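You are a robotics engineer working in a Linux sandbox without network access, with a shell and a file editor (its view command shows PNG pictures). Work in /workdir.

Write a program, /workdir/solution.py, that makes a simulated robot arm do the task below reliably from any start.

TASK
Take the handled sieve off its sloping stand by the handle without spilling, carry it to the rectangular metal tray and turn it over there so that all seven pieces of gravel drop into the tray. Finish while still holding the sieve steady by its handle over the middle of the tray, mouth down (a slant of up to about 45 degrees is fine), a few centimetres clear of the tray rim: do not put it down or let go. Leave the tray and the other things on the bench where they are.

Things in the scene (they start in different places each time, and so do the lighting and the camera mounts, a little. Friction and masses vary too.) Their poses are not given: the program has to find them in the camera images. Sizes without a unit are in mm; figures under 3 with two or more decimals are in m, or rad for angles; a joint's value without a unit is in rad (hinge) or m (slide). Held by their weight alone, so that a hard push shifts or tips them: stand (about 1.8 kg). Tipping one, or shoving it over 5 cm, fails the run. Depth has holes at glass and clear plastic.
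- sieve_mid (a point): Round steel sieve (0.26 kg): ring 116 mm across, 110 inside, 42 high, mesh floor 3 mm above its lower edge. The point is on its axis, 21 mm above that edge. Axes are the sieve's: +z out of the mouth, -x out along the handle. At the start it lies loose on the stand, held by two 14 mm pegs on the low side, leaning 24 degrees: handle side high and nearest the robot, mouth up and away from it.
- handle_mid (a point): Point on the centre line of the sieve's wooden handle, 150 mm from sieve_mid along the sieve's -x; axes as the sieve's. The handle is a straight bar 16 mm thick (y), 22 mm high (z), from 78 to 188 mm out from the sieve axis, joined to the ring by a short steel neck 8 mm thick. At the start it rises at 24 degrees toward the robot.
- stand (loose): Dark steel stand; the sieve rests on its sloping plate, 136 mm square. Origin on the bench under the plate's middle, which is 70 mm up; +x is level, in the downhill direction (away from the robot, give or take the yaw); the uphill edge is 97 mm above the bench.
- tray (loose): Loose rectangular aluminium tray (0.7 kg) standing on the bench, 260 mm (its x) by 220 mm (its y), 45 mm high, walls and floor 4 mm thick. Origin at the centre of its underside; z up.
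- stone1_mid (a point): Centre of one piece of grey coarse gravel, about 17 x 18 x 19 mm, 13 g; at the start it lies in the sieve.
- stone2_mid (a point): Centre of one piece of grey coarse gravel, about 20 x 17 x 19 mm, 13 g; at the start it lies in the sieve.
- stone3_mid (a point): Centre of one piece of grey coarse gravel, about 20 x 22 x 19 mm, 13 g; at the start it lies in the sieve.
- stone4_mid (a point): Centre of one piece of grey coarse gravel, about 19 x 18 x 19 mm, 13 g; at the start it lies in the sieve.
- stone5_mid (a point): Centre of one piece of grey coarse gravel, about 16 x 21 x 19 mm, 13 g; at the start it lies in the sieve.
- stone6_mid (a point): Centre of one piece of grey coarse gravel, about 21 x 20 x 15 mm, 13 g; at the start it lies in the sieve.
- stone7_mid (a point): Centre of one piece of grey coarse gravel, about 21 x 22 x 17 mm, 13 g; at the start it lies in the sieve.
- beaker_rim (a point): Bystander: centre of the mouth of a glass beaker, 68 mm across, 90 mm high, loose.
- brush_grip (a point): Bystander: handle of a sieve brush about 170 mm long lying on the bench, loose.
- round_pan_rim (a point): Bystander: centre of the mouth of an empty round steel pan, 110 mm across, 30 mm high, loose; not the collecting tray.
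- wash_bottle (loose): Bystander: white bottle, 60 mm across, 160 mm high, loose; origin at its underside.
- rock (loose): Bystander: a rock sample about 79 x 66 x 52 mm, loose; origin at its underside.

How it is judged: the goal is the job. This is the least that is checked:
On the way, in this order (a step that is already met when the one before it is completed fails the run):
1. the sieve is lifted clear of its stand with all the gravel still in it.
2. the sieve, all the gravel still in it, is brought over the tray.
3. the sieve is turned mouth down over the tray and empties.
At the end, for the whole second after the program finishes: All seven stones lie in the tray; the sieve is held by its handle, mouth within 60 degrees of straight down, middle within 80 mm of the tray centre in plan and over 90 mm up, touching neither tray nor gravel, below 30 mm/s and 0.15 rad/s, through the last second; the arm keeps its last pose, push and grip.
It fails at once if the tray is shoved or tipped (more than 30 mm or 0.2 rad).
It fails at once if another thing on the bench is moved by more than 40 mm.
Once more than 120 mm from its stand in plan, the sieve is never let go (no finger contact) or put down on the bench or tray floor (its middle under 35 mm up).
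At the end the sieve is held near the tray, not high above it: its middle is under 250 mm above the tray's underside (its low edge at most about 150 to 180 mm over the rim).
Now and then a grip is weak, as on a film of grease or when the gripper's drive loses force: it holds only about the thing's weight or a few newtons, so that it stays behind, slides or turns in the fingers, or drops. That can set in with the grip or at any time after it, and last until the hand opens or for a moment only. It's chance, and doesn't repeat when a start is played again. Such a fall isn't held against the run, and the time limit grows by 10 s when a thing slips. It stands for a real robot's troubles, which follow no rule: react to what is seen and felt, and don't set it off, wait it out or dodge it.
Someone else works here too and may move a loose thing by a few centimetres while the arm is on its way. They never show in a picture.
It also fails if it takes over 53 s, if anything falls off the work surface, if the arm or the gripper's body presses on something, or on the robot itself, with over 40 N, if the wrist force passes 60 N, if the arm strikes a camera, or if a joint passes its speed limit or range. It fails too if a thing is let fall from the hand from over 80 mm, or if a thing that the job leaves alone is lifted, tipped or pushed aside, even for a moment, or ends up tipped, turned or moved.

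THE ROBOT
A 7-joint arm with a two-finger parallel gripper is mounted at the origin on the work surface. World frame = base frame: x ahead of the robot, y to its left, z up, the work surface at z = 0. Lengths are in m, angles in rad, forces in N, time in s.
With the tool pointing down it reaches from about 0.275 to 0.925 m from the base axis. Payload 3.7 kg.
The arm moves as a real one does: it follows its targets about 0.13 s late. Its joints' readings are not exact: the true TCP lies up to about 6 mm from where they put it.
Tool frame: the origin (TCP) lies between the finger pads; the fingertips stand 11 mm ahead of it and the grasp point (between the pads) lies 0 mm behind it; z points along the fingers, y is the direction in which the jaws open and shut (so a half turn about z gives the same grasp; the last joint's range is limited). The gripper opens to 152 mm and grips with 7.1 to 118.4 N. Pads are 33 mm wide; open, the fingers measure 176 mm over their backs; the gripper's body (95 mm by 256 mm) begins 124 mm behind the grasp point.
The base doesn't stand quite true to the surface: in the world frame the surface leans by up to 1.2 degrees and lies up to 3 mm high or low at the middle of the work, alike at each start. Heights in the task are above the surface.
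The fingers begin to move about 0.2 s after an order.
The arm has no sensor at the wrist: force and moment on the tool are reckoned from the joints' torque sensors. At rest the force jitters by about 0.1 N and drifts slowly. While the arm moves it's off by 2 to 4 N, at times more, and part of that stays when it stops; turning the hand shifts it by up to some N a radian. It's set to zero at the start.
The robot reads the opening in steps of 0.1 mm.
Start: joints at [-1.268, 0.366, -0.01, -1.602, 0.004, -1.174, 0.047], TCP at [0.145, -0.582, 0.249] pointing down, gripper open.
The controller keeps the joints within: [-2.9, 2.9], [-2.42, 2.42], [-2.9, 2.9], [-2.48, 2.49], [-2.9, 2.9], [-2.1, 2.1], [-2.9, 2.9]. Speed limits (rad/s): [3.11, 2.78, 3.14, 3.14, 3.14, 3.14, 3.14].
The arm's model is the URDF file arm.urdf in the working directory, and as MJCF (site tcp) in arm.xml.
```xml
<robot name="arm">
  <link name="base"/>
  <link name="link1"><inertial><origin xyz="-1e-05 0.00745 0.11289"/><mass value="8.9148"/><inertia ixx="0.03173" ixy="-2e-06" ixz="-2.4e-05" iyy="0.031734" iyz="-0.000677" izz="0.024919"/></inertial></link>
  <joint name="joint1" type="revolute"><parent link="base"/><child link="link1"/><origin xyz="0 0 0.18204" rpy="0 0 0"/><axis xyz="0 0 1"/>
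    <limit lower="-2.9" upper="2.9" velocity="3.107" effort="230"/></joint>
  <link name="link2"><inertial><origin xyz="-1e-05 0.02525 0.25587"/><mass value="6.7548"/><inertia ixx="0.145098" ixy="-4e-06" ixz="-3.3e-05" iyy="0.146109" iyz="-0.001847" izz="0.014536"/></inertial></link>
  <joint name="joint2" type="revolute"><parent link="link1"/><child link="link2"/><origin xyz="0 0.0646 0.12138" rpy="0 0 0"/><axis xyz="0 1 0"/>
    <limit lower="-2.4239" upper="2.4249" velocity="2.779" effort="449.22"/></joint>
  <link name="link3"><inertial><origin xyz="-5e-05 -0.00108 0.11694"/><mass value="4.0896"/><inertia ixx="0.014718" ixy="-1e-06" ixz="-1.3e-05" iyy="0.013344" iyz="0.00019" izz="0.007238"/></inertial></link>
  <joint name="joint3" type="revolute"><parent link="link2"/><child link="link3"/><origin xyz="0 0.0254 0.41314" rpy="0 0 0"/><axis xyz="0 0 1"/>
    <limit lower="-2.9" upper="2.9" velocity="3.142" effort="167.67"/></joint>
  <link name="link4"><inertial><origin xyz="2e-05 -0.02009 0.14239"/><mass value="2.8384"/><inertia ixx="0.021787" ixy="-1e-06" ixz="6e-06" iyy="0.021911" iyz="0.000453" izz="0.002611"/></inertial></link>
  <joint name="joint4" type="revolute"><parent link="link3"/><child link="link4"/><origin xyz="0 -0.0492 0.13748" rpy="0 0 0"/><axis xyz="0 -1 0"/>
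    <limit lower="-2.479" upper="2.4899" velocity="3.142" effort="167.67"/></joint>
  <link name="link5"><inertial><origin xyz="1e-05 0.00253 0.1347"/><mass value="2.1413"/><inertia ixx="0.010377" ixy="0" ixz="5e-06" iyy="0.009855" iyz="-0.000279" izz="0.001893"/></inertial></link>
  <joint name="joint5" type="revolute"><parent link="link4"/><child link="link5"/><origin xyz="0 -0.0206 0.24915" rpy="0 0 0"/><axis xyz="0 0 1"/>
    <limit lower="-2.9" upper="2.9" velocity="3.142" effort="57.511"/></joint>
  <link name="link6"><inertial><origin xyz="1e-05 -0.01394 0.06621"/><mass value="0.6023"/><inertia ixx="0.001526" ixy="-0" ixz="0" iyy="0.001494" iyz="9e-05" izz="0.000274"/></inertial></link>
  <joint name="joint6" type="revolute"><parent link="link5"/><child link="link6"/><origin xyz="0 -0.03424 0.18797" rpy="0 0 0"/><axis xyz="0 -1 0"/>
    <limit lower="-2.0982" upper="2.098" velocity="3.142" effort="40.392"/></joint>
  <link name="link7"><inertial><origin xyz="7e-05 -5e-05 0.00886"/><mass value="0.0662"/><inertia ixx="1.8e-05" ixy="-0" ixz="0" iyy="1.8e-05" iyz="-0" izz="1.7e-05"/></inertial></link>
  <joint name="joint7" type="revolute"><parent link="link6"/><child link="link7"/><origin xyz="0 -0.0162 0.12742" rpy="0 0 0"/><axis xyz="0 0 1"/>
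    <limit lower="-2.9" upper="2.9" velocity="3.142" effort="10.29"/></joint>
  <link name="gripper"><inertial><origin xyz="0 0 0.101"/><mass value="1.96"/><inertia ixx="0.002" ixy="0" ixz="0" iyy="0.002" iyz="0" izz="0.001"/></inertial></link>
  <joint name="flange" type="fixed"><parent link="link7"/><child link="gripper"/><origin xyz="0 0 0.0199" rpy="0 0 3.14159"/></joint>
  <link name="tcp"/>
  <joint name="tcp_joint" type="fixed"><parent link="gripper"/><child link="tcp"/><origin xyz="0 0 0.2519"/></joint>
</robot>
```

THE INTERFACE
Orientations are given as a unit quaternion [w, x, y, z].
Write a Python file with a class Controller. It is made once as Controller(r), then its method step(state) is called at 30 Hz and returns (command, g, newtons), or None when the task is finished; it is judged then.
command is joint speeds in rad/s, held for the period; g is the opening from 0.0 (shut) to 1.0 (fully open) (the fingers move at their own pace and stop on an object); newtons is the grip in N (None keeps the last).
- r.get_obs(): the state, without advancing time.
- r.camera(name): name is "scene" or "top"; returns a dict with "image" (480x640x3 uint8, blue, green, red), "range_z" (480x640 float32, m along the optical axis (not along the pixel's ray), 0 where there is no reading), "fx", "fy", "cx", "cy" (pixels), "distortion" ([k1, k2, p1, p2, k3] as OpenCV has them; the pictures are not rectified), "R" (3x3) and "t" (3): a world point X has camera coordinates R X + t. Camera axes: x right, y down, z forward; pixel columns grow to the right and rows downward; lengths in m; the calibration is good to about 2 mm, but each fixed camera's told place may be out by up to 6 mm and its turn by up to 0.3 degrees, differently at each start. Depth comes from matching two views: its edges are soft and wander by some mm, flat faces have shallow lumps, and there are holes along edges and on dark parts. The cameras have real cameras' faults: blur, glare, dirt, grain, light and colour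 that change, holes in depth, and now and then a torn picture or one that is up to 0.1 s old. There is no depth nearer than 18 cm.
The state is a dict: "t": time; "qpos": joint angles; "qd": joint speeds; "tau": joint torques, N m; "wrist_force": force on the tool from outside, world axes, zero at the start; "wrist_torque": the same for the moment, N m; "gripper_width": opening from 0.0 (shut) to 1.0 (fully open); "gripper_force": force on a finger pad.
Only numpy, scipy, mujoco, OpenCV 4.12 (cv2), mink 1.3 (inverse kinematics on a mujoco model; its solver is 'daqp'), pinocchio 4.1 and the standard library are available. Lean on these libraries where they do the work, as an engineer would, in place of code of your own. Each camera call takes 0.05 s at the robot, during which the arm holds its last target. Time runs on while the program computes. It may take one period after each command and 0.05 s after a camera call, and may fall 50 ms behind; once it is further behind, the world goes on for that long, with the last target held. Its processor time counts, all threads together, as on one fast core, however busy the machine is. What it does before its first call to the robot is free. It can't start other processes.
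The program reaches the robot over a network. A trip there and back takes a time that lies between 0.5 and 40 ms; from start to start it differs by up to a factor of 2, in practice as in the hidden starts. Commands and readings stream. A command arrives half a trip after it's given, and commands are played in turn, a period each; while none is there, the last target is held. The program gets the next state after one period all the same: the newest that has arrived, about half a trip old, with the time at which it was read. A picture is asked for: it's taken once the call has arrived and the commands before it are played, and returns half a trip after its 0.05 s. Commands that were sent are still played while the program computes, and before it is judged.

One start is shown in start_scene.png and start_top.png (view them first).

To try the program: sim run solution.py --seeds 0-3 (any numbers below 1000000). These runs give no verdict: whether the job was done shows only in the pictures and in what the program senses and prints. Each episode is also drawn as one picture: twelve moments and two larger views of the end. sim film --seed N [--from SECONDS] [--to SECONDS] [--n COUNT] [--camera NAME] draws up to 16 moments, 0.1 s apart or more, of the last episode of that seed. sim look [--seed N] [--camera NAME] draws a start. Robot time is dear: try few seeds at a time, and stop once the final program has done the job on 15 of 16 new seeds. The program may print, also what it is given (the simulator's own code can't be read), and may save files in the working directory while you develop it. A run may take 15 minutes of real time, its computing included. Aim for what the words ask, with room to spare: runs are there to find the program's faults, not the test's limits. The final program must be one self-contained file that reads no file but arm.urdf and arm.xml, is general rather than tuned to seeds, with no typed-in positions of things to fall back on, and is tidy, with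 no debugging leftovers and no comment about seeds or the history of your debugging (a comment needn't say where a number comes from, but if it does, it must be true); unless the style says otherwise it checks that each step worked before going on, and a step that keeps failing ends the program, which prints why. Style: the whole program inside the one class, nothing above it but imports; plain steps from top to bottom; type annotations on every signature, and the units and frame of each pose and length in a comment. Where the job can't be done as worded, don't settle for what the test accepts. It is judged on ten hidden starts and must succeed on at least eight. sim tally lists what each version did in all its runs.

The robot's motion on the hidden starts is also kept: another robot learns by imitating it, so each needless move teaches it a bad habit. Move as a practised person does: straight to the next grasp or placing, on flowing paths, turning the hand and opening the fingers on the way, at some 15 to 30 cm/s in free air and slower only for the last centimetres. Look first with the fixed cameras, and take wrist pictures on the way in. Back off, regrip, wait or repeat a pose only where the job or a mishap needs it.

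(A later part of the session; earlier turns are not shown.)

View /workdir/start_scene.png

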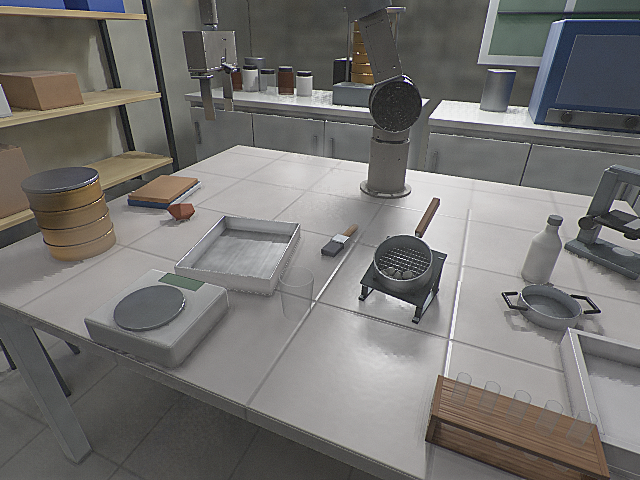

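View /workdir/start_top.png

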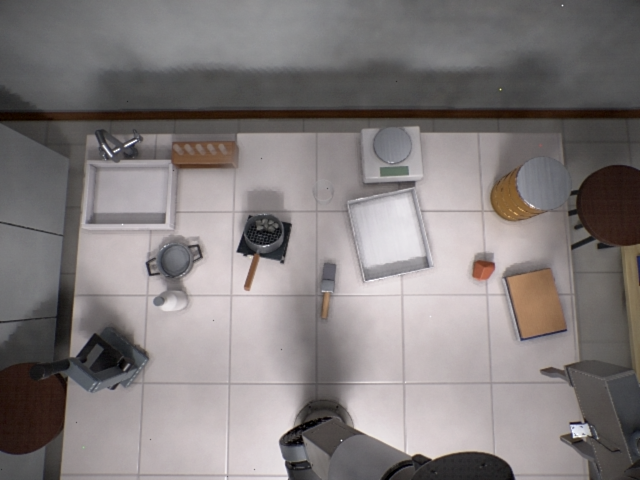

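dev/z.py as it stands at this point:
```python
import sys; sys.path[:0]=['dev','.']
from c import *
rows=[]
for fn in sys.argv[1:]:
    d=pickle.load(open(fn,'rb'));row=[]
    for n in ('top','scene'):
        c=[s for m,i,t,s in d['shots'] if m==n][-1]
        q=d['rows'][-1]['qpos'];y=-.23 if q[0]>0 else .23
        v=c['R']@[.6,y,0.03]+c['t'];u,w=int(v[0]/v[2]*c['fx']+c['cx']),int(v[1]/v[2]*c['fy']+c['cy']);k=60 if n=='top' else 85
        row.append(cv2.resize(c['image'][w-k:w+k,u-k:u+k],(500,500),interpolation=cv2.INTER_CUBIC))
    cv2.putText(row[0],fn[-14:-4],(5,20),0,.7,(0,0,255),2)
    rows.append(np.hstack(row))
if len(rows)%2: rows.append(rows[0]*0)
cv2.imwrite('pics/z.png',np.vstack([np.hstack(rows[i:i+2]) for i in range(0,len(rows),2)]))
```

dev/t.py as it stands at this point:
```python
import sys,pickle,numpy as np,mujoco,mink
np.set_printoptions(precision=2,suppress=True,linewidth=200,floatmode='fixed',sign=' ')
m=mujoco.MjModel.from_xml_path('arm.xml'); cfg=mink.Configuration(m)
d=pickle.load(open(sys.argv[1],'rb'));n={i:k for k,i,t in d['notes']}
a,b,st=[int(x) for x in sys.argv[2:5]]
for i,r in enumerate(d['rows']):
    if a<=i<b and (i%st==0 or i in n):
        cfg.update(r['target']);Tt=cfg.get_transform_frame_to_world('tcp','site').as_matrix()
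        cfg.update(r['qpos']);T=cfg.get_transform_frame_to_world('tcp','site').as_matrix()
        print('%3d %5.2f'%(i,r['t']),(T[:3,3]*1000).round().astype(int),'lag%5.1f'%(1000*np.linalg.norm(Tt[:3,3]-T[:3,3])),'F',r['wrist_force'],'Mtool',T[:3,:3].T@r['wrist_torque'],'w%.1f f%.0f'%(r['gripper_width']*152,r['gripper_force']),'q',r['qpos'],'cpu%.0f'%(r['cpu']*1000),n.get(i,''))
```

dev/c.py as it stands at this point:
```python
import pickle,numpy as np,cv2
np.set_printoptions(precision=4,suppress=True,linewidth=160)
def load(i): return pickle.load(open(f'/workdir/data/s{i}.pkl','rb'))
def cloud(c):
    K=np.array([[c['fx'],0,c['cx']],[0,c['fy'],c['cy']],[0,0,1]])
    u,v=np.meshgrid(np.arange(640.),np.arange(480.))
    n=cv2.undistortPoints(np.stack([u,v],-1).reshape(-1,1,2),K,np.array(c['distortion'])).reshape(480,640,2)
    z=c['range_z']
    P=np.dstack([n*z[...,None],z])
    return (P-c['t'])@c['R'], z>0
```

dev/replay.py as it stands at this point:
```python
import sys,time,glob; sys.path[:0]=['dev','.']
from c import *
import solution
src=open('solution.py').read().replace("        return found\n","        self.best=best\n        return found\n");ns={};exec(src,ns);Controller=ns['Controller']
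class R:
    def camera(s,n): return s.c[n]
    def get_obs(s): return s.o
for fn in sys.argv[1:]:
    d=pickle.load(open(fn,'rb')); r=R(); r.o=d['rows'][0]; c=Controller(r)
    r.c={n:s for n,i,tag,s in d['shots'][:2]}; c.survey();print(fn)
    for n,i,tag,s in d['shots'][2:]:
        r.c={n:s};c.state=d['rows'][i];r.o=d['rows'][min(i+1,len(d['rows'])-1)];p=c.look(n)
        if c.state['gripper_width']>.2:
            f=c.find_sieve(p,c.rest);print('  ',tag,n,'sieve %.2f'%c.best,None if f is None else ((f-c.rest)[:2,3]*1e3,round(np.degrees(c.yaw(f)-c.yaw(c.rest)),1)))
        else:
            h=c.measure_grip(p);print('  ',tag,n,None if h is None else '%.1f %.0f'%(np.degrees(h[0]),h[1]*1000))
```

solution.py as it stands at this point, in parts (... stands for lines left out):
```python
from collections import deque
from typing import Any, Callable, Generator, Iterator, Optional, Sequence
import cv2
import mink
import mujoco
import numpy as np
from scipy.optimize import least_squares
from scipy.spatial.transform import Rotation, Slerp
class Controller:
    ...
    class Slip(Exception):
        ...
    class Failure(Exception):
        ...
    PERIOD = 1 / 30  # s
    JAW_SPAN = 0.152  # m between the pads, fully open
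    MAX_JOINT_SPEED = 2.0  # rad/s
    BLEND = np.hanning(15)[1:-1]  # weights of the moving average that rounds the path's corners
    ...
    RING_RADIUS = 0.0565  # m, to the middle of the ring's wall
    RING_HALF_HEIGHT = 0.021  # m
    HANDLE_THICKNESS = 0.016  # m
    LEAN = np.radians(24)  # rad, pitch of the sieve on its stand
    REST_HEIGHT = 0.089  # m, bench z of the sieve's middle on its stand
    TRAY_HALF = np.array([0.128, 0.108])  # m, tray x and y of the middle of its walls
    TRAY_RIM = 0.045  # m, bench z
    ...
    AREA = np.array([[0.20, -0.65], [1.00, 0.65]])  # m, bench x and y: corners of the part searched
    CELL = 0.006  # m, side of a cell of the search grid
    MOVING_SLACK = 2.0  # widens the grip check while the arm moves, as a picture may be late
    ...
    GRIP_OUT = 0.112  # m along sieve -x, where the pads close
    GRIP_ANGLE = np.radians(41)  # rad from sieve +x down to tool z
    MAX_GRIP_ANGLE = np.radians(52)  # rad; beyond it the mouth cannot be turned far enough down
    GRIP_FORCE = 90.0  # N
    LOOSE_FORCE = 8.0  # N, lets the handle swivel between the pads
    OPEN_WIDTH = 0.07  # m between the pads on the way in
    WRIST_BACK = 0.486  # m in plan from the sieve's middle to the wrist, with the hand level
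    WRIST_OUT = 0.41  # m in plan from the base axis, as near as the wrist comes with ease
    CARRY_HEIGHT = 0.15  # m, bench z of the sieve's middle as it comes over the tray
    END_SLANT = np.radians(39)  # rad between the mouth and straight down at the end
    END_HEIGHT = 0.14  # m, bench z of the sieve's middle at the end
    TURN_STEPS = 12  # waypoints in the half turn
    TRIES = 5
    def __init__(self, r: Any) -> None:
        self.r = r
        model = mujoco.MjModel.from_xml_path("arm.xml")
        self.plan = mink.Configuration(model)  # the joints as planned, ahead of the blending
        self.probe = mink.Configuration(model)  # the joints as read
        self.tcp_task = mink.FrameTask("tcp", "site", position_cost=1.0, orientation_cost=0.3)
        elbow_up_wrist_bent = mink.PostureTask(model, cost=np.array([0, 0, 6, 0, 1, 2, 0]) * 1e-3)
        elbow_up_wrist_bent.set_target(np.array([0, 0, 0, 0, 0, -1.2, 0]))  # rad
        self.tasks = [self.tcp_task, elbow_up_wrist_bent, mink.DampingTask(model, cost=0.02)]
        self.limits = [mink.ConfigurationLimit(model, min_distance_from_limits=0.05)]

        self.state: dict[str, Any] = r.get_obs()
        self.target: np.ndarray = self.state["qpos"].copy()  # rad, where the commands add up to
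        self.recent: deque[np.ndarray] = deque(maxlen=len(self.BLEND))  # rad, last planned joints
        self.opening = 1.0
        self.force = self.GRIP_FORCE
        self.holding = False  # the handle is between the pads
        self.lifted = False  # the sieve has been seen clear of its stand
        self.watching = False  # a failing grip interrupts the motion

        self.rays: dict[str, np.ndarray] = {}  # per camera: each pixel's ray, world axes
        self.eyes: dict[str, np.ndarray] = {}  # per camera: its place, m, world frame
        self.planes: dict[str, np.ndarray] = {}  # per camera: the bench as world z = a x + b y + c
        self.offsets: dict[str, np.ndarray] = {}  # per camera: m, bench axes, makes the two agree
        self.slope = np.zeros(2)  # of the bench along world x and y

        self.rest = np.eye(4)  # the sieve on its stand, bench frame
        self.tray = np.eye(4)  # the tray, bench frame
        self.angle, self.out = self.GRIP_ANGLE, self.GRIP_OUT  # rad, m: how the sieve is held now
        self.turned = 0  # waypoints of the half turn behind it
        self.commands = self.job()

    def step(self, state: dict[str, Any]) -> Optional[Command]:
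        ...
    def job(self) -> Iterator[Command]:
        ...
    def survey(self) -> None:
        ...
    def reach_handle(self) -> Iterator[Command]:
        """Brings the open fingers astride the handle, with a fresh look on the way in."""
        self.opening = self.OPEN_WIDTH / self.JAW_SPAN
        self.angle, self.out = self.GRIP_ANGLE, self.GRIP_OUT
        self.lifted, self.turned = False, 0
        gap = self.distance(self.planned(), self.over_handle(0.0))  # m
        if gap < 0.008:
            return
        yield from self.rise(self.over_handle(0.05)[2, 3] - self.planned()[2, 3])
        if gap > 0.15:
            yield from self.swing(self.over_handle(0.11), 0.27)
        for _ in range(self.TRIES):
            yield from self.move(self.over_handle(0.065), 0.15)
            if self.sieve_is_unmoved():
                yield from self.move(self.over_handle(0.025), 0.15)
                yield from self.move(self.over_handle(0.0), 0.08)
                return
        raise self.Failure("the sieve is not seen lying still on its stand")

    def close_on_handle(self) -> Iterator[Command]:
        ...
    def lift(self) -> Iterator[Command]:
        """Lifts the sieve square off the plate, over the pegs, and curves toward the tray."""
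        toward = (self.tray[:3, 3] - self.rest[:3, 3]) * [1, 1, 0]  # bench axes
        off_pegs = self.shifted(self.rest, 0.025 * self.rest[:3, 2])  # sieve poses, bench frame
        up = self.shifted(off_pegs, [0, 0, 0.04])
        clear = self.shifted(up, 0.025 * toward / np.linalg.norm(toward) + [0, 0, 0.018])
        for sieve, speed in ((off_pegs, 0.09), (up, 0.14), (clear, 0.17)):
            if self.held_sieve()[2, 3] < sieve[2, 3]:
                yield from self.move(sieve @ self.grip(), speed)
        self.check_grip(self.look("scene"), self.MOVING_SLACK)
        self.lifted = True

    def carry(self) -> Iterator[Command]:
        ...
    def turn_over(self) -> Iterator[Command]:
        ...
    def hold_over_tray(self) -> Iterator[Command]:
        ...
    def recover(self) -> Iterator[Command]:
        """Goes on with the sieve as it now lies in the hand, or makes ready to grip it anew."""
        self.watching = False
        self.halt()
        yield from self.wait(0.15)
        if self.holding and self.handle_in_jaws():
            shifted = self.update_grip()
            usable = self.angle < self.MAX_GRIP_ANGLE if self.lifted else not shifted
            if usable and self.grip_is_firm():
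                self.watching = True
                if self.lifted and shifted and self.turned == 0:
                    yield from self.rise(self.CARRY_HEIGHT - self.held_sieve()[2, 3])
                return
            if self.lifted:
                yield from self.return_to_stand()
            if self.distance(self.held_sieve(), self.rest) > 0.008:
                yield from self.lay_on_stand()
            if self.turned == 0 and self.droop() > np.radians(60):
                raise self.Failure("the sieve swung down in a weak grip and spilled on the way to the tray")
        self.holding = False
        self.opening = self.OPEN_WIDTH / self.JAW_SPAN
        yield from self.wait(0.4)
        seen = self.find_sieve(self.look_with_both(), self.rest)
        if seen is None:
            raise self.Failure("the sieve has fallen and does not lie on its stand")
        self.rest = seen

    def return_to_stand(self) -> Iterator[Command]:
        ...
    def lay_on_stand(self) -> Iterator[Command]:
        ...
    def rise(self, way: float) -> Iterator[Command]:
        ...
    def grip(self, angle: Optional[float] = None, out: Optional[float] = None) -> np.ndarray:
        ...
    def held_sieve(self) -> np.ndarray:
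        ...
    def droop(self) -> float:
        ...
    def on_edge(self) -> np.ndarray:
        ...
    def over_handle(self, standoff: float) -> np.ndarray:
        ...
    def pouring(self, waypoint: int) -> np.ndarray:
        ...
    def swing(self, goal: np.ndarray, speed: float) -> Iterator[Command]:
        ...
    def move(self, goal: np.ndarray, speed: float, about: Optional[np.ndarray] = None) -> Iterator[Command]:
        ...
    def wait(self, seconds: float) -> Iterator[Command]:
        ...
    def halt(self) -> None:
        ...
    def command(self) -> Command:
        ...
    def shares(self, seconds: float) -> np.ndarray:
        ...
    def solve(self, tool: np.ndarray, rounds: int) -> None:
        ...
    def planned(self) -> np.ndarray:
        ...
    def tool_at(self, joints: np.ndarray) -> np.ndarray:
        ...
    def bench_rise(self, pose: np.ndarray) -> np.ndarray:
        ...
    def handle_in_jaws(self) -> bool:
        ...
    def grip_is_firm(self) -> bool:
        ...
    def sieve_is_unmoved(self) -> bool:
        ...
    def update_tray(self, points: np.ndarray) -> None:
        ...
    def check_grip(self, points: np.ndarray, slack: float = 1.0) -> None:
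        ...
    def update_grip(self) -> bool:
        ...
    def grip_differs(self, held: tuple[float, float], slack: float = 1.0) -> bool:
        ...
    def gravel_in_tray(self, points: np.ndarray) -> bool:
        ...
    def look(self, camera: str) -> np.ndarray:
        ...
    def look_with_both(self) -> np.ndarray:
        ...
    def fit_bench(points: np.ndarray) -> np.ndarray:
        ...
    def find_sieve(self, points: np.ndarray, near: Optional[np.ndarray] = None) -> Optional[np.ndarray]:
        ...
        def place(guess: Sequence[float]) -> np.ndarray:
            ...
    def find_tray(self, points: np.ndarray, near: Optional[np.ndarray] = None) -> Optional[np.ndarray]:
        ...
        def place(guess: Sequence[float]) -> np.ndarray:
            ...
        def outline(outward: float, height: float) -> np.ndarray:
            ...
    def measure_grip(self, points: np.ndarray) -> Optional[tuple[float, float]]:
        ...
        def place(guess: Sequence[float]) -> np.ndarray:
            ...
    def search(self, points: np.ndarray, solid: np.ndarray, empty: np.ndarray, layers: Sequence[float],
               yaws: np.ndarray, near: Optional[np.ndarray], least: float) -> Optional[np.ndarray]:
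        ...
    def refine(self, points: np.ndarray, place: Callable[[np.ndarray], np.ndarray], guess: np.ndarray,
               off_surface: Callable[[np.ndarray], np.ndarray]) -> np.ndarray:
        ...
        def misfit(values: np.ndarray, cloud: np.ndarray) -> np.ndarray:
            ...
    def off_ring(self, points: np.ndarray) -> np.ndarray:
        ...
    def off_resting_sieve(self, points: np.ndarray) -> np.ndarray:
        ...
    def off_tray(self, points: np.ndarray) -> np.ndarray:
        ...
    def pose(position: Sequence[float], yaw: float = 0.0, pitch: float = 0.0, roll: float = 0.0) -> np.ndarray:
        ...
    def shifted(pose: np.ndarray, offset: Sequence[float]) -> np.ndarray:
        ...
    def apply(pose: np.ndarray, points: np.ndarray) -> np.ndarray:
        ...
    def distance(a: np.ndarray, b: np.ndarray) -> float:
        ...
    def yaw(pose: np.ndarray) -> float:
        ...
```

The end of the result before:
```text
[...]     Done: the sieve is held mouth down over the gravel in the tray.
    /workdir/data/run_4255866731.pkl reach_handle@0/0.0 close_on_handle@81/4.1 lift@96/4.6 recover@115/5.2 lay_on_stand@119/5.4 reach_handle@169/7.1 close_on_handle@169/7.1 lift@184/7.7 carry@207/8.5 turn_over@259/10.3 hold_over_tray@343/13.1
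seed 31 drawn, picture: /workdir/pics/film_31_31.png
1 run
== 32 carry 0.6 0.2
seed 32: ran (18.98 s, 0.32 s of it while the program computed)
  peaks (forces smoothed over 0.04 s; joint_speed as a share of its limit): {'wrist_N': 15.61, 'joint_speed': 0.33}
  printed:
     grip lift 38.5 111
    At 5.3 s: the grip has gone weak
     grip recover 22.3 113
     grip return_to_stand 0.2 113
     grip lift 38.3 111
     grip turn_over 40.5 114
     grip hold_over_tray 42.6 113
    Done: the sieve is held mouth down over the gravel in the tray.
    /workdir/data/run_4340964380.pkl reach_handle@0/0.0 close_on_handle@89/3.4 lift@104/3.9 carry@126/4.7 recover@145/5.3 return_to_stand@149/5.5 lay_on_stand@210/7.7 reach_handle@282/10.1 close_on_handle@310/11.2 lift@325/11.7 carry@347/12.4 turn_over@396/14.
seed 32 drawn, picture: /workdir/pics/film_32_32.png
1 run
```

```bash
cd /workdir; python3 dev/z.py data/run_4079282024.pkl data/run_4174041279.pkl data/run_4255866731.pkl data/run_4340964380.pkl; python3 dev/t.py data/run_4079282024.pkl 108 176 3 | cut -c1-102;python3 dev/t.py data/run_4174041279.pkl 470 590 5 | cut -c1-102; python3 dev/t.py data/run_4340964380.pkl 143 320 4 | cut -c1-102
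```

View /workdir/pics/z.png

```text
108  4.57 [ 487  162  240] lag 44.5 F [-1.11 -1.38 -0.95] Mtool [ 0.11 -0.72 -0.31] w70.0 f0 q [ 0.50 
111  4.67 [ 475  187  239] lag 36.8 F [-1.22 -1.08  0.75] Mtool [ 0.39 -0.83 -0.13] w70.0 f0 q [ 0.55 
114  4.77 [ 464  208  237] lag 25.0 F [-2.55 -0.78  0.48] Mtool [ 0.34 -0.82 -0.31] w70.0 f0 q [ 0.60 
117  4.92 [ 456  227  230] lag 21.7 F [-3.11 -0.66  1.01] Mtool [ 0.52 -0.88 -0.29] w70.0 f0 q [ 0.64 
120  5.02 [ 458  229  221] lag 23.8 F [-1.17 -0.58  0.37] Mtool [ 0.14 -0.85 -0.17] w70.0 f0 q [ 0.64 
123  5.17 [ 463  226  204] lag 15.0 F [-1.14 -1.22 -1.98] Mtool [ 0.05 -0.98 -0.16] w70.0 f0 q [ 0.65 
126  5.28 [ 467  222  198] lag 18.7 F [-0.59 -0.09 -0.26] Mtool [ 0.07 -0.80 -0.19] w70.0 f0 q [ 0.65 
129  5.38 [ 472  215  191] lag 19.7 F [-2.08 -1.64 -1.82] Mtool [-0.24 -0.97 -0.28] w70.0 f0 q [ 0.65 
132  5.47 [ 479  212  184] lag 21.3 F [-1.27 -1.54 -0.96] Mtool [-0.13 -0.88 -0.23] w70.0 f0 q [ 0.65 
135  5.58 [ 488  215  176] lag 22.7 F [-0.48 -0.39 -0.04] Mtool [ 0.09 -0.61 -0.38] w70.0 f0 q [ 0.65 
138  5.67 [ 493  216  165] lag 20.3 F [-1.65 -1.48 -0.10] Mtool [ 0.31 -0.79 -0.31] w70.0 f0 q [ 0.65 
141  5.78 [ 494  216  154] lag 16.6 F [-0.39 -0.49 -0.58] Mtool [ 0.08 -0.92 -0.05] w70.0 f0 q [ 0.65 
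144  5.88 [ 496  216  145] lag 12.9 F [-1.45 -0.26  0.10] Mtool [ 0.26 -0.86 -0.22] w70.0 f0 q [ 0.65 
147  5.97 [ 497  216  139] lag  8.5 F [-1.48 -0.65  0.12] Mtool [ 0.36 -0.84 -0.22] w56.1 f0 q [ 0.65 
150  6.08 [ 498  215  135] lag  5.2 F [-1.26 -0.17  0.27] Mtool [ 0.27 -0.86 -0.16] w34.6 f0 q [ 0.65 
153  6.17 [ 498  215  134] lag  3.7 F [-1.62 -1.24  4.25] Mtool [-0.08 -0.34 -0.36] w15.7 f90 q [ 0.65
156  6.28 [ 498  214  134] lag  3.0 F [-6.39 -1.38  8.21] Mtool [-0.03 -1.14 -0.38] w15.5 f90 q [ 0.65
159  6.38 [ 498  214  134] lag  3.6 F [-6.14  3.25  7.04] Mtool [ 1.38 -1.17 -0.54] w15.5 f90 q [ 0.65
162  6.47 [ 499  213  133] lag 10.6 F [-8.93  2.60 27.55] Mtool [ 0.70  1.09 -0.32] w15.5 f90 q [ 0.64
165  6.58 [ 499  212  135] lag 19.4 F [-1.54  3.48  0.33] Mtool [ 1.25 -0.37 -0.47] w15.5 f90 q [ 0.62
168  6.67 [ 499  209  140] lag 25.9 F [-4.47  1.27 -5.53] Mtool [ 0.50 -2.32 -0.45] w15.5 f90 q [ 0.60
171  6.78 [ 502  207  149] lag 28.5 F [-0.92 -1.73 -5.01] Mtool [ 0.04 -1.55 -0.26] w15.5 f90 q [ 0.58
174  6.88 [ 504  207  161] lag 28.5 F [-1.37 -1.11 -5.24] Mtool [-0.00 -1.48 -0.38] w15.5 f90 q [ 0.57
175  6.91 [ 504  207  166] lag 28.2 F [-1.38 -0.70 -5.34] Mtool [-0.02 -1.50 -0.39] w15.5 f90 q [ 0.57
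470 16.53 [ 505  185  303] lag 21.3 F [-0.96  0.60 -2.48] Mtool [ 0.18 -1.34  0.08] w15.7 f90 q [ 0.49
475 16.70 [ 505  187  284] lag 30.7 F [-1.72  1.74 -2.23] Mtool [ 0.14 -1.19  0.41] w15.7 f90 q [ 0.46
480 16.87 [ 506  186  255] lag 29.4 F [-0.70  1.43 -3.63] Mtool [ 0.21 -0.53  0.28] w15.7 f90 q [ 0.42
485 17.03 [ 507  184  226] lag 28.8 F [ 0.48  0.23 -1.92] Mtool [-0.05 -0.19  0.02] w15.7 f90 q [ 0.37
486 17.07 [ 507  184  221] lag 28.7 F [ 1.04  0.26 -2.31] Mtool [ 0.00  0.01 -0.05] w15.7 f90 q [ 0.37
490 17.20 [ 507  185  198] lag 26.7 F [-1.03 -0.07 -3.31] Mtool [ 0.15  0.66  0.10] w15.7 f90 q [ 0.34
495 17.37 [ 507  185  169] lag 16.2 F [ 2.31  0.26 -5.57] Mtool [ 0.00  1.32  0.07] w15.7 f90 q [ 0.32
500 17.53 [ 502  186  150] lag  9.1 F [-0.28  1.62 -6.05] Mtool [ 0.22  1.56  0.15] w15.9 f8 q [ 0.32 
505 17.70 [ 502  182  149] lag 10.2 F [-0.13  1.60 -1.73] Mtool [ 0.27  1.73  0.23] w15.9 f8 q [ 0.32 
510 17.87 [ 501  182  143] lag  5.9 F [ 0.45  0.95 -1.80] Mtool [ 0.10  1.63  0.14] w15.9 f8 q [ 0.32 
515 18.03 [ 500  182  139] lag  1.9 F [-0.01  1.06 -1.81] Mtool [ 0.18  1.34  0.09] w36.8 f0 q [ 0.33 
517 18.10 [ 500  183  139] lag  1.4 F [ 0.13  1.20 -1.39] Mtool [ 0.17  1.29  0.11] w51.4 f0 q [ 0.33 
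520 18.31 [ 500  183  138] lag  1.4 F [-0.18  1.15 -1.54] Mtool [ 0.18  1.32  0.15] w69.8 f0 q [ 0.33 
525 18.48 [ 500  183  138] lag 17.9 F [ 1.16  1.49 -2.40] Mtool [ 0.21  1.49  0.10] w70.0 f0 q [ 0.33 
530 18.64 [ 495  181  151] lag 26.9 F [-0.49  0.94 -3.56] Mtool [ 0.26  1.51  0.06] w70.0 f0 q [ 0.33 
535 18.81 [ 500  185  174] lag  8.9 F [ 2.51  1.63  0.79] Mtool [ 0.08  1.13  0.18] w70.0 f0 q [ 0.35 
540 18.98 [ 500  188  182] lag  5.1 F [-0.29  0.90  0.02] Mtool [ 0.10  0.66  0.19] w70.0 f0 q [ 0.39 
545 19.14 [ 499  187  187] lag  3.9 F [ 0.17  1.01 -1.50] Mtool [ 0.28  0.55  0.14] w70.0 f0 q [ 0.44 
550 19.36 [ 499  185  191] lag  3.4 F [-2.96  0.97 -1.55] Mtool [ 0.19 -0.43  0.26] w70.0 f0 q [ 0.52 
555 19.52 [ 503  182  193] lag  7.6 F [ 0.21  0.59 -0.41] Mtool [ 0.12 -0.48  0.24] w70.0 f0 q [ 0.58 
560 19.69 [ 502  184  188] lag 21.3 F [-1.62  1.09  0.10] Mtool [ 0.17 -0.88  0.18] w70.0 f0 q [ 0.63 
565 19.86 [ 506  188  174] lag 24.8 F [ 0.16  0.48 -0.20] Mtool [ 0.09 -0.85  0.09] w70.0 f0 q [ 0.62 
566 19.89 [ 507  188  170] lag 23.7 F [ 0.28  0.18 -0.73] Mtool [ 0.09 -0.83  0.04] w70.0 f0 q [ 0.62 
570 20.02 [ 509  189  155] lag 18.4 F [ 0.83  0.38 -0.36] Mtool [ 0.02 -0.90  0.05] w70.0 f0 q [ 0.61 
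575 20.19 [ 511  193  143] lag 11.3 F [ 1.87  1.09 -0.36] Mtool [ 0.10 -0.80  0.01] w56.1 f0 q [ 0.61 
580 20.36 [ 511  193  137] lag  6.2 F [ 1.25  1.38 -1.11] Mtool [ 0.19 -0.70  0.18] w19.7 f0 q [ 0.60 
581 20.39 [ 511  192  136] lag  5.5 F [-3.61  1.76  9.97] Mtool [ 0.29 -0.32 -0.09] w15.7 f90 q [ 0.60
585 20.52 [ 512  192  136] lag  4.1 F [-6.21  4.95 13.10] Mtool [ 0.91 -0.36 -0.16] w15.7 f90 q [ 0.60
144  5.32 [ 507 -119  217] lag 33.7 F [-0.06  0.36 -3.94] Mtool [ 0.06 -1.83 -0.04] w15.7 f90 q [-0.30
145  5.35 [ 507 -114  217] lag 28.3 F [ 0.57 -0.17 -2.02] Mtool [-0.04 -0.94 -0.00] w15.9 f7 q [-0.30 
148  5.45 [506 -98 216] lag 13.8 F [ 2.14  3.02 -4.48] Mtool [ 0.58 -0.95 -0.03] w16.0 f7 q [-0.29  0.
149  5.48 [506 -95 215] lag 11.3 F [-4.85  4.49 -0.05] Mtool [ 1.23 -1.85 -0.46] w16.8 f9 q [-0.29  0.
152  5.69 [505 -89 214] lag  4.9 F [-2.46  4.30 -4.84] Mtool [ 0.63 -2.09  0.05] w15.5 f90 q [-0.29  0
156  5.83 [503 -88 213] lag 10.2 F [ 1.28 -1.42 -3.69] Mtool [-0.19 -1.41  0.07] w15.5 f90 q [-0.29  0
160  5.96 [497 -83 216] lag 29.0 F [-1.56  0.42 -7.44] Mtool [ 0.26 -2.14  0.06] w15.5 f90 q [-0.29  0
164  6.09 [498 -82 237] lag 31.5 F [ 1.02 -0.41 -4.08] Mtool [-0.01 -1.53  0.04] w15.5 f90 q [-0.28 -0
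168  6.22 [499 -82 261] lag 29.6 F [ 0.82  0.82 -4.17] Mtool [ 0.02 -1.64 -0.08] w15.5 f90 q [-0.28 -0
172  6.36 [499 -84 284] lag 28.2 F [-0.13  1.54 -2.91] Mtool [ 0.10 -1.48 -0.10] w15.5 f90 q [-0.28 -0
176  6.49 [500 -95 298] lag 42.0 F [-0.34  3.15 -1.70] Mtool [ 0.32 -1.27 -0.10] w15.5 f90 q [-0.28 -0
180  6.62 [ 497 -120  302] lag 46.5 F [ 0.53  0.40 -3.68] Mtool [ 0.06 -1.58 -0.01] w15.5 f90 q [-0.30
184  6.76 [ 495 -150  305] lag 33.3 F [-0.30 -0.79 -4.09] Mtool [-0.24 -1.55 -0.02] w15.5 f90 q [-0.34
188  6.89 [ 494 -169  305] lag 16.7 F [ 0.13  0.12 -4.06] Mtool [-0.16 -1.70 -0.12] w15.5 f90 q [-0.36
192  7.03 [ 495 -178  305] lag  7.8 F [-1.03  0.69 -3.77] Mtool [-0.16 -1.46 -0.05] w15.5 f90 q [-0.36
196  7.26 [ 496 -184  305] lag  4.8 F [-0.90  0.08 -4.45] Mtool [-0.01 -1.61  0.05] w15.5 f90 q [-0.37
200  7.39 [ 499 -186  303] lag 16.8 F [-2.46  0.78 -3.72] Mtool [ 0.06 -1.66  0.07] w15.5 f90 q [-0.37
204  7.53 [ 509 -191  296] lag 28.2 F [-2.30 -1.36 -2.30] Mtool [-0.19 -1.63  0.11] w15.5 f90 q [-0.37
208  7.66 [ 527 -193  282] lag 29.5 F [-0.01 -0.04 -3.94] Mtool [ 0.09 -1.55  0.08] w15.5 f90 q [-0.37
210  7.72 [ 537 -196  274] lag 29.7 F [ 0.16 -0.11 -3.61] Mtool [ 0.06 -1.53  0.06] w15.5 f90 q [-0.37
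212  7.79 [ 546 -199  267] lag 29.6 F [ 0.29 -0.15 -3.60] Mtool [-0.09 -1.59 -0.06] w15.5 f90 q [-0.37
216  7.92 [ 565 -202  252] lag 23.1 F [-0.57 -0.10 -3.70] Mtool [-0.06 -1.34  0.08] w15.5 f90 q [-0.36
220  8.06 [ 577 -203  238] lag 14.1 F [-0.60 -0.94 -5.14] Mtool [-0.08 -1.52  0.14] w15.5 f90 q [-0.36
224  8.19 [ 585 -201  233] lag 17.0 F [ 2.74 -0.58 -2.41] Mtool [-0.19 -0.83  0.02] w15.9 f8 q [-0.35 
228  8.32 [ 582 -196  224] lag 12.5 F [-7.98  2.88  8.79] Mtool [ 0.39 -1.48 -0.06] w15.9 f8 q [-0.34 
232  8.46 [ 578 -195  219] lag 14.1 F [ 1.41 -0.20 -0.47] Mtool [ 0.07 -0.67  0.02] w15.9 f8 q [-0.34 
236  8.59 [ 572 -195  213] lag 15.9 F [-6.02 -2.47 13.49] Mtool [-1.07 -1.00 -0.22] w15.9 f8 q [-0.34 
240  8.72 [ 565 -193  205] lag 15.9 F [-5.18 -4.18 12.43] Mtool [-1.34 -1.14 -0.09] w16.0 f8 q [-0.34 
244  8.86 [ 558 -190  196] lag 15.9 F [-3.43 -3.31  8.09] Mtool [-1.22 -0.87  0.04] w16.1 f8 q [-0.34 
248  8.99 [ 550 -188  188] lag 15.4 F [-4.77 -2.72  7.26] Mtool [-1.22 -1.01  0.01] w16.1 f8 q [-0.35 
252  9.12 [ 543 -187  180] lag 15.0 F [-3.86 -2.44  5.90] Mtool [-1.17 -1.14 -0.03] w16.1 f8 q [-0.35 
256  9.26 [ 535 -187  173] lag 14.6 F [ 0.85 -1.34  1.07] Mtool [-0.53 -0.70  0.01] w16.0 f8 q [-0.36 
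260  9.39 [ 526 -188  165] lag 13.3 F [ 2.07  0.36 -0.65] Mtool [ 0.26 -0.59 -0.10] w15.9 f8 q [-0.37 
264  9.53 [ 518 -189  158] lag 13.6 F [ 2.08  0.08 -1.91] Mtool [ 0.16 -0.61 -0.07] w15.9 f8 q [-0.38 
268  9.66 [ 511 -188  151] lag 14.1 F [ 1.53 -0.24 -1.13] Mtool [ 0.05 -0.47 -0.03] w15.9 f8 q [-0.39 
272  9.79 [ 503 -187  143] lag  9.8 F [ 2.11 -0.12 -0.57] Mtool [ 0.08 -0.42 -0.16] w16.0 f8 q [-0.40 
276  9.93 [ 499 -187  138] lag  4.6 F [ 3.25  1.44  5.51] Mtool [ 0.35  0.47 -0.20] w16.1 f8 q [-0.41 
280 10.06 [ 495 -186  135] lag  0.5 F [ 0.21  1.10  0.65] Mtool [-0.02 -0.94 -0.16] w37.0 f0 q [-0.41 
282 10.12 [ 495 -186  135] lag  0.5 F [ 0.64  1.18  0.66] Mtool [-0.00 -0.88 -0.16] w51.6 f0 q [-0.41 
284 10.29 [ 496 -186  135] lag  0.6 F [ 0.73  1.12  0.48] Mtool [-0.01 -0.91 -0.16] w69.4 f0 q [-0.41 
288 10.43 [ 496 -186  135] lag  9.0 F [ 0.71  1.21  0.50] Mtool [-0.01 -0.92 -0.18] w70.0 f0 q [-0.41 
292 10.56 [ 492 -184  136] lag 28.6 F [-0.03  1.14 -4.01] Mtool [ 0.15 -1.30 -0.06] w70.0 f0 q [-0.41 
296 10.74 [ 493 -185  159] lag 24.0 F [ 1.34 -1.04  0.05] Mtool [-0.03 -0.91 -0.03] w70.0 f0 q [-0.38 
300 10.88 [ 493 -183  175] lag  9.9 F [ 0.19 -1.05  0.55] Mtool [ 0.03 -0.95  0.08] w70.0 f0 q [-0.36 
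304 11.01 [ 495 -180  183] lag 15.2 F [-0.81  1.27 -1.78] Mtool [ 0.23 -1.14  0.11] w70.0 f0 q [-0.34 
308 11.14 [ 501 -182  177] lag 24.0 F [-0.52 -1.16  1.88] Mtool [-0.07 -0.78  0.11] w70.0 f0 q [-0.34 
310 11.21 [ 503 -181  169] lag 21.3 F [ 0.76 -0.73  1.68] Mtool [ 0.01 -0.82  0.04] w70.0 f0 q [-0.34 
312 11.28 [ 505 -180  160] lag 17.8 F [ 1.10 -0.48  1.26] Mtool [-0.01 -0.82 -0.02] w70.0 f0 q [-0.34 
316 11.41 [ 506 -179  146] lag 10.3 F [-0.41  0.78  0.54] Mtool [-0.05 -0.78 -0.05] w70.0 f0 q [-0.34
```

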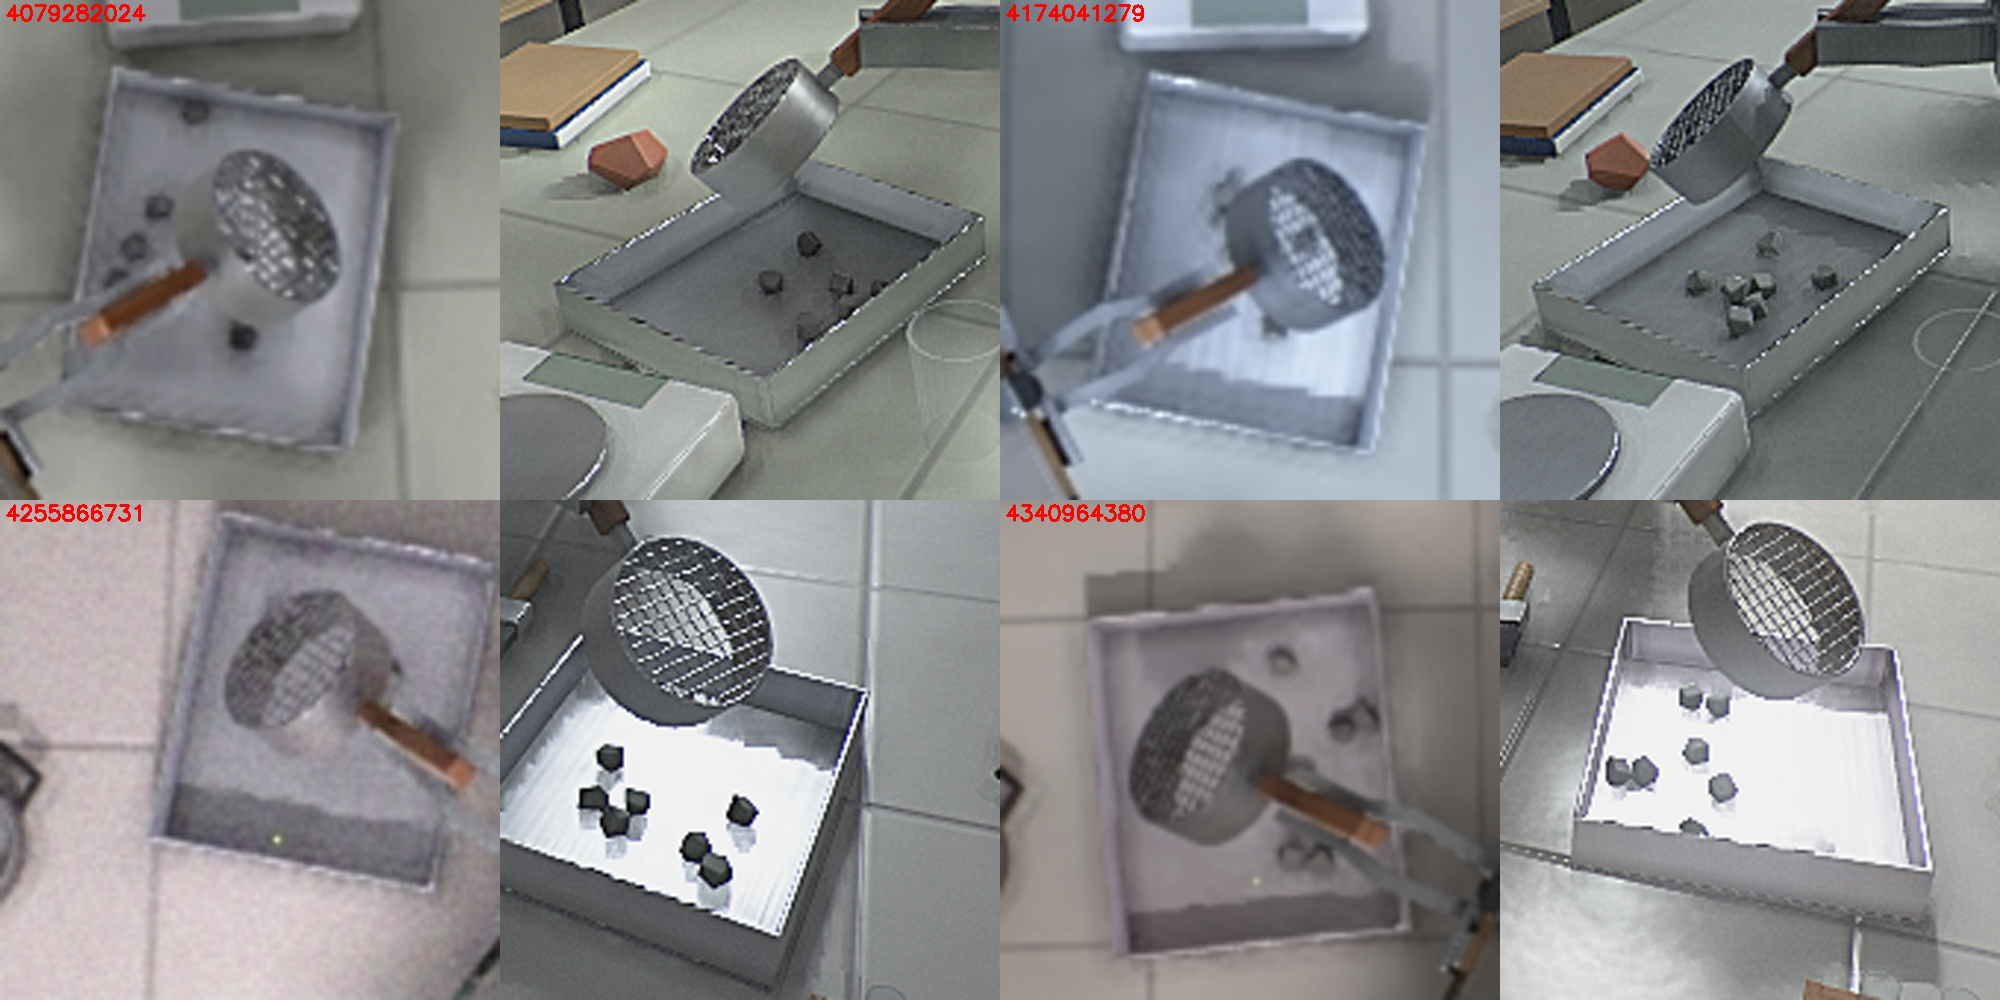

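```bash
cd /workdir; python3 - <<'E'
s=open('solution.py').read()
def rep(a,b):
    global s
    assert s.count(a)==1,(s.count(a),a)
    s=s.replace(a,b)
rep('''            shifted = self.update_grip()
''','''            was_firm, shifted = self.grip_is_firm(), self.update_grip()
            yield from self.wait(self.PERIOD)
            if self.grip_is_firm() and not was_firm:  # it was still swinging in the pictures
                shifted = self.update_grip() or shifted
''')
rep('''                yield from self.move(self.over_handle(0.0), 0.08)
                return
''','''                yield from self.move(self.over_handle(0.0), 0.08)
                yield from self.wait(0.1)
                return
''')
rep("Lifts the sieve square off the plate, over the pegs, and curves","Lifts the sieve straight up, clear of the pegs, and curves")
rep("self.shifted(self.rest, 0.025 * self.rest[:3, 2])  # sieve poses","self.shifted(self.rest, [0, 0, 0.025])  # sieve poses")
rep("        self.r = r\n","        self.r = r\n        cv2.setNumThreads(1)\n")
open('solution.py','w').write(s)
E
cat > dev/cpu.py <<'E'
import sys,pickle
for fn in sys.argv[1:]:
    d=pickle.load(open(fn,'rb'));R=d['rows']
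    print([(i,round(R[i]['cpu']*1e3),round((R[i+1]['t']-R[i]['t'])*1e3)) for i in range(len(R)-1) if R[i+1]['t']-R[i]['t']>.045])
E
python3 dev/cpu.py data/run_4079282024.pkl data/run_4255866731.pkl data/run_4340964380.pkl
cat > dev/prof.py <<'E'
import sys,time,cProfile,pstats; sys.path[:0]=['dev','.']
from c import *
from solution import Controller
class R:
    def camera(s,n): return s.c[n]
    def get_obs(s): return s.o
d=pickle.load(open('data/run_4079282024.pkl','rb')); r=R(); r.o=d['rows'][0]; c=Controller(r)
r.c={n:s for n,i,tag,s in d['shots'][:2]}
cProfile.run('c.survey()','/tmp/p');pstats.Stats('/tmp/p').sort_stats('tottime').print_stats(8)
n,i,tag,s=[x for x in d['shots'] if x[2]=='turn_over'][0];r.c={n:s};c.state=d['rows'][i]
for f in (lambda:c.look(n),lambda:c.measure_grip(p),lambda:c.find_tray(p,c.tray),lambda:c.find_sieve(p,c.rest)):
    t=time.process_time();w=time.time();o=f();print(time.process_time()-t,time.time()-w)
    if 'p' not in globals():p=o
E
python3 dev/prof.py | tail -20; OPENBLAS_NUM_THREADS=1 python3 dev/prof.py | tail -4
```

```text
[(0, 2235, 1000), (115, 42, 83), (121, 38, 92), (175, 58, 83), (233, 75, 83)]
[(0, 2323, 1383), (64, 56, 83), (119, 70, 133), (169, 77, 142), (207, 58, 83), (266, 89, 83)]
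[(0, 671, 450), (72, 43, 83), (126, 62, 83), (149, 84, 142), (192, 61, 133), (282, 84, 133), (293, 61, 83), (347, 55, 83), (403, 53, 83)]
         26495 function calls (26400 primitive calls) in 0.858 seconds

   Ordered by: internal time
   List reduced from 336 to 8 due to restriction <8>

   ncalls  tottime  percall  cumtime  percall filename:lineno(function)
        2    0.157    0.079    0.578    0.289 /workdir/solution.py:463(look)
        5    0.083    0.017    0.163    0.033 /workdir/solution.py:552(search)
      408    0.072    0.000    0.072    0.000 {built-in method numpy.array}
      905    0.058    0.000    0.058    0.000 {method 'reduce' of 'numpy.ufunc' objects}
        2    0.055    0.027    0.055    0.027 {undistortPoints}
      110    0.021    0.000    0.041    0.000 /workdir/solution.py:595(off_resting_sieve)
      250    0.015    0.000    0.015    0.000 /workdir/solution.py:621(apply)


0.03199067099999997 0.016006946563720703
0.06273358299999998 0.030755996704101562
0.04947354199999987 0.02549457550048828
0.016694457999999912 0.008700132369995117
0.015626741999999916 0.01562952995300293
0.026666974999999926 0.02669072151184082
0.02254568999999995 0.022551774978637695
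0.007425459999999884 0.007429599761962891
```

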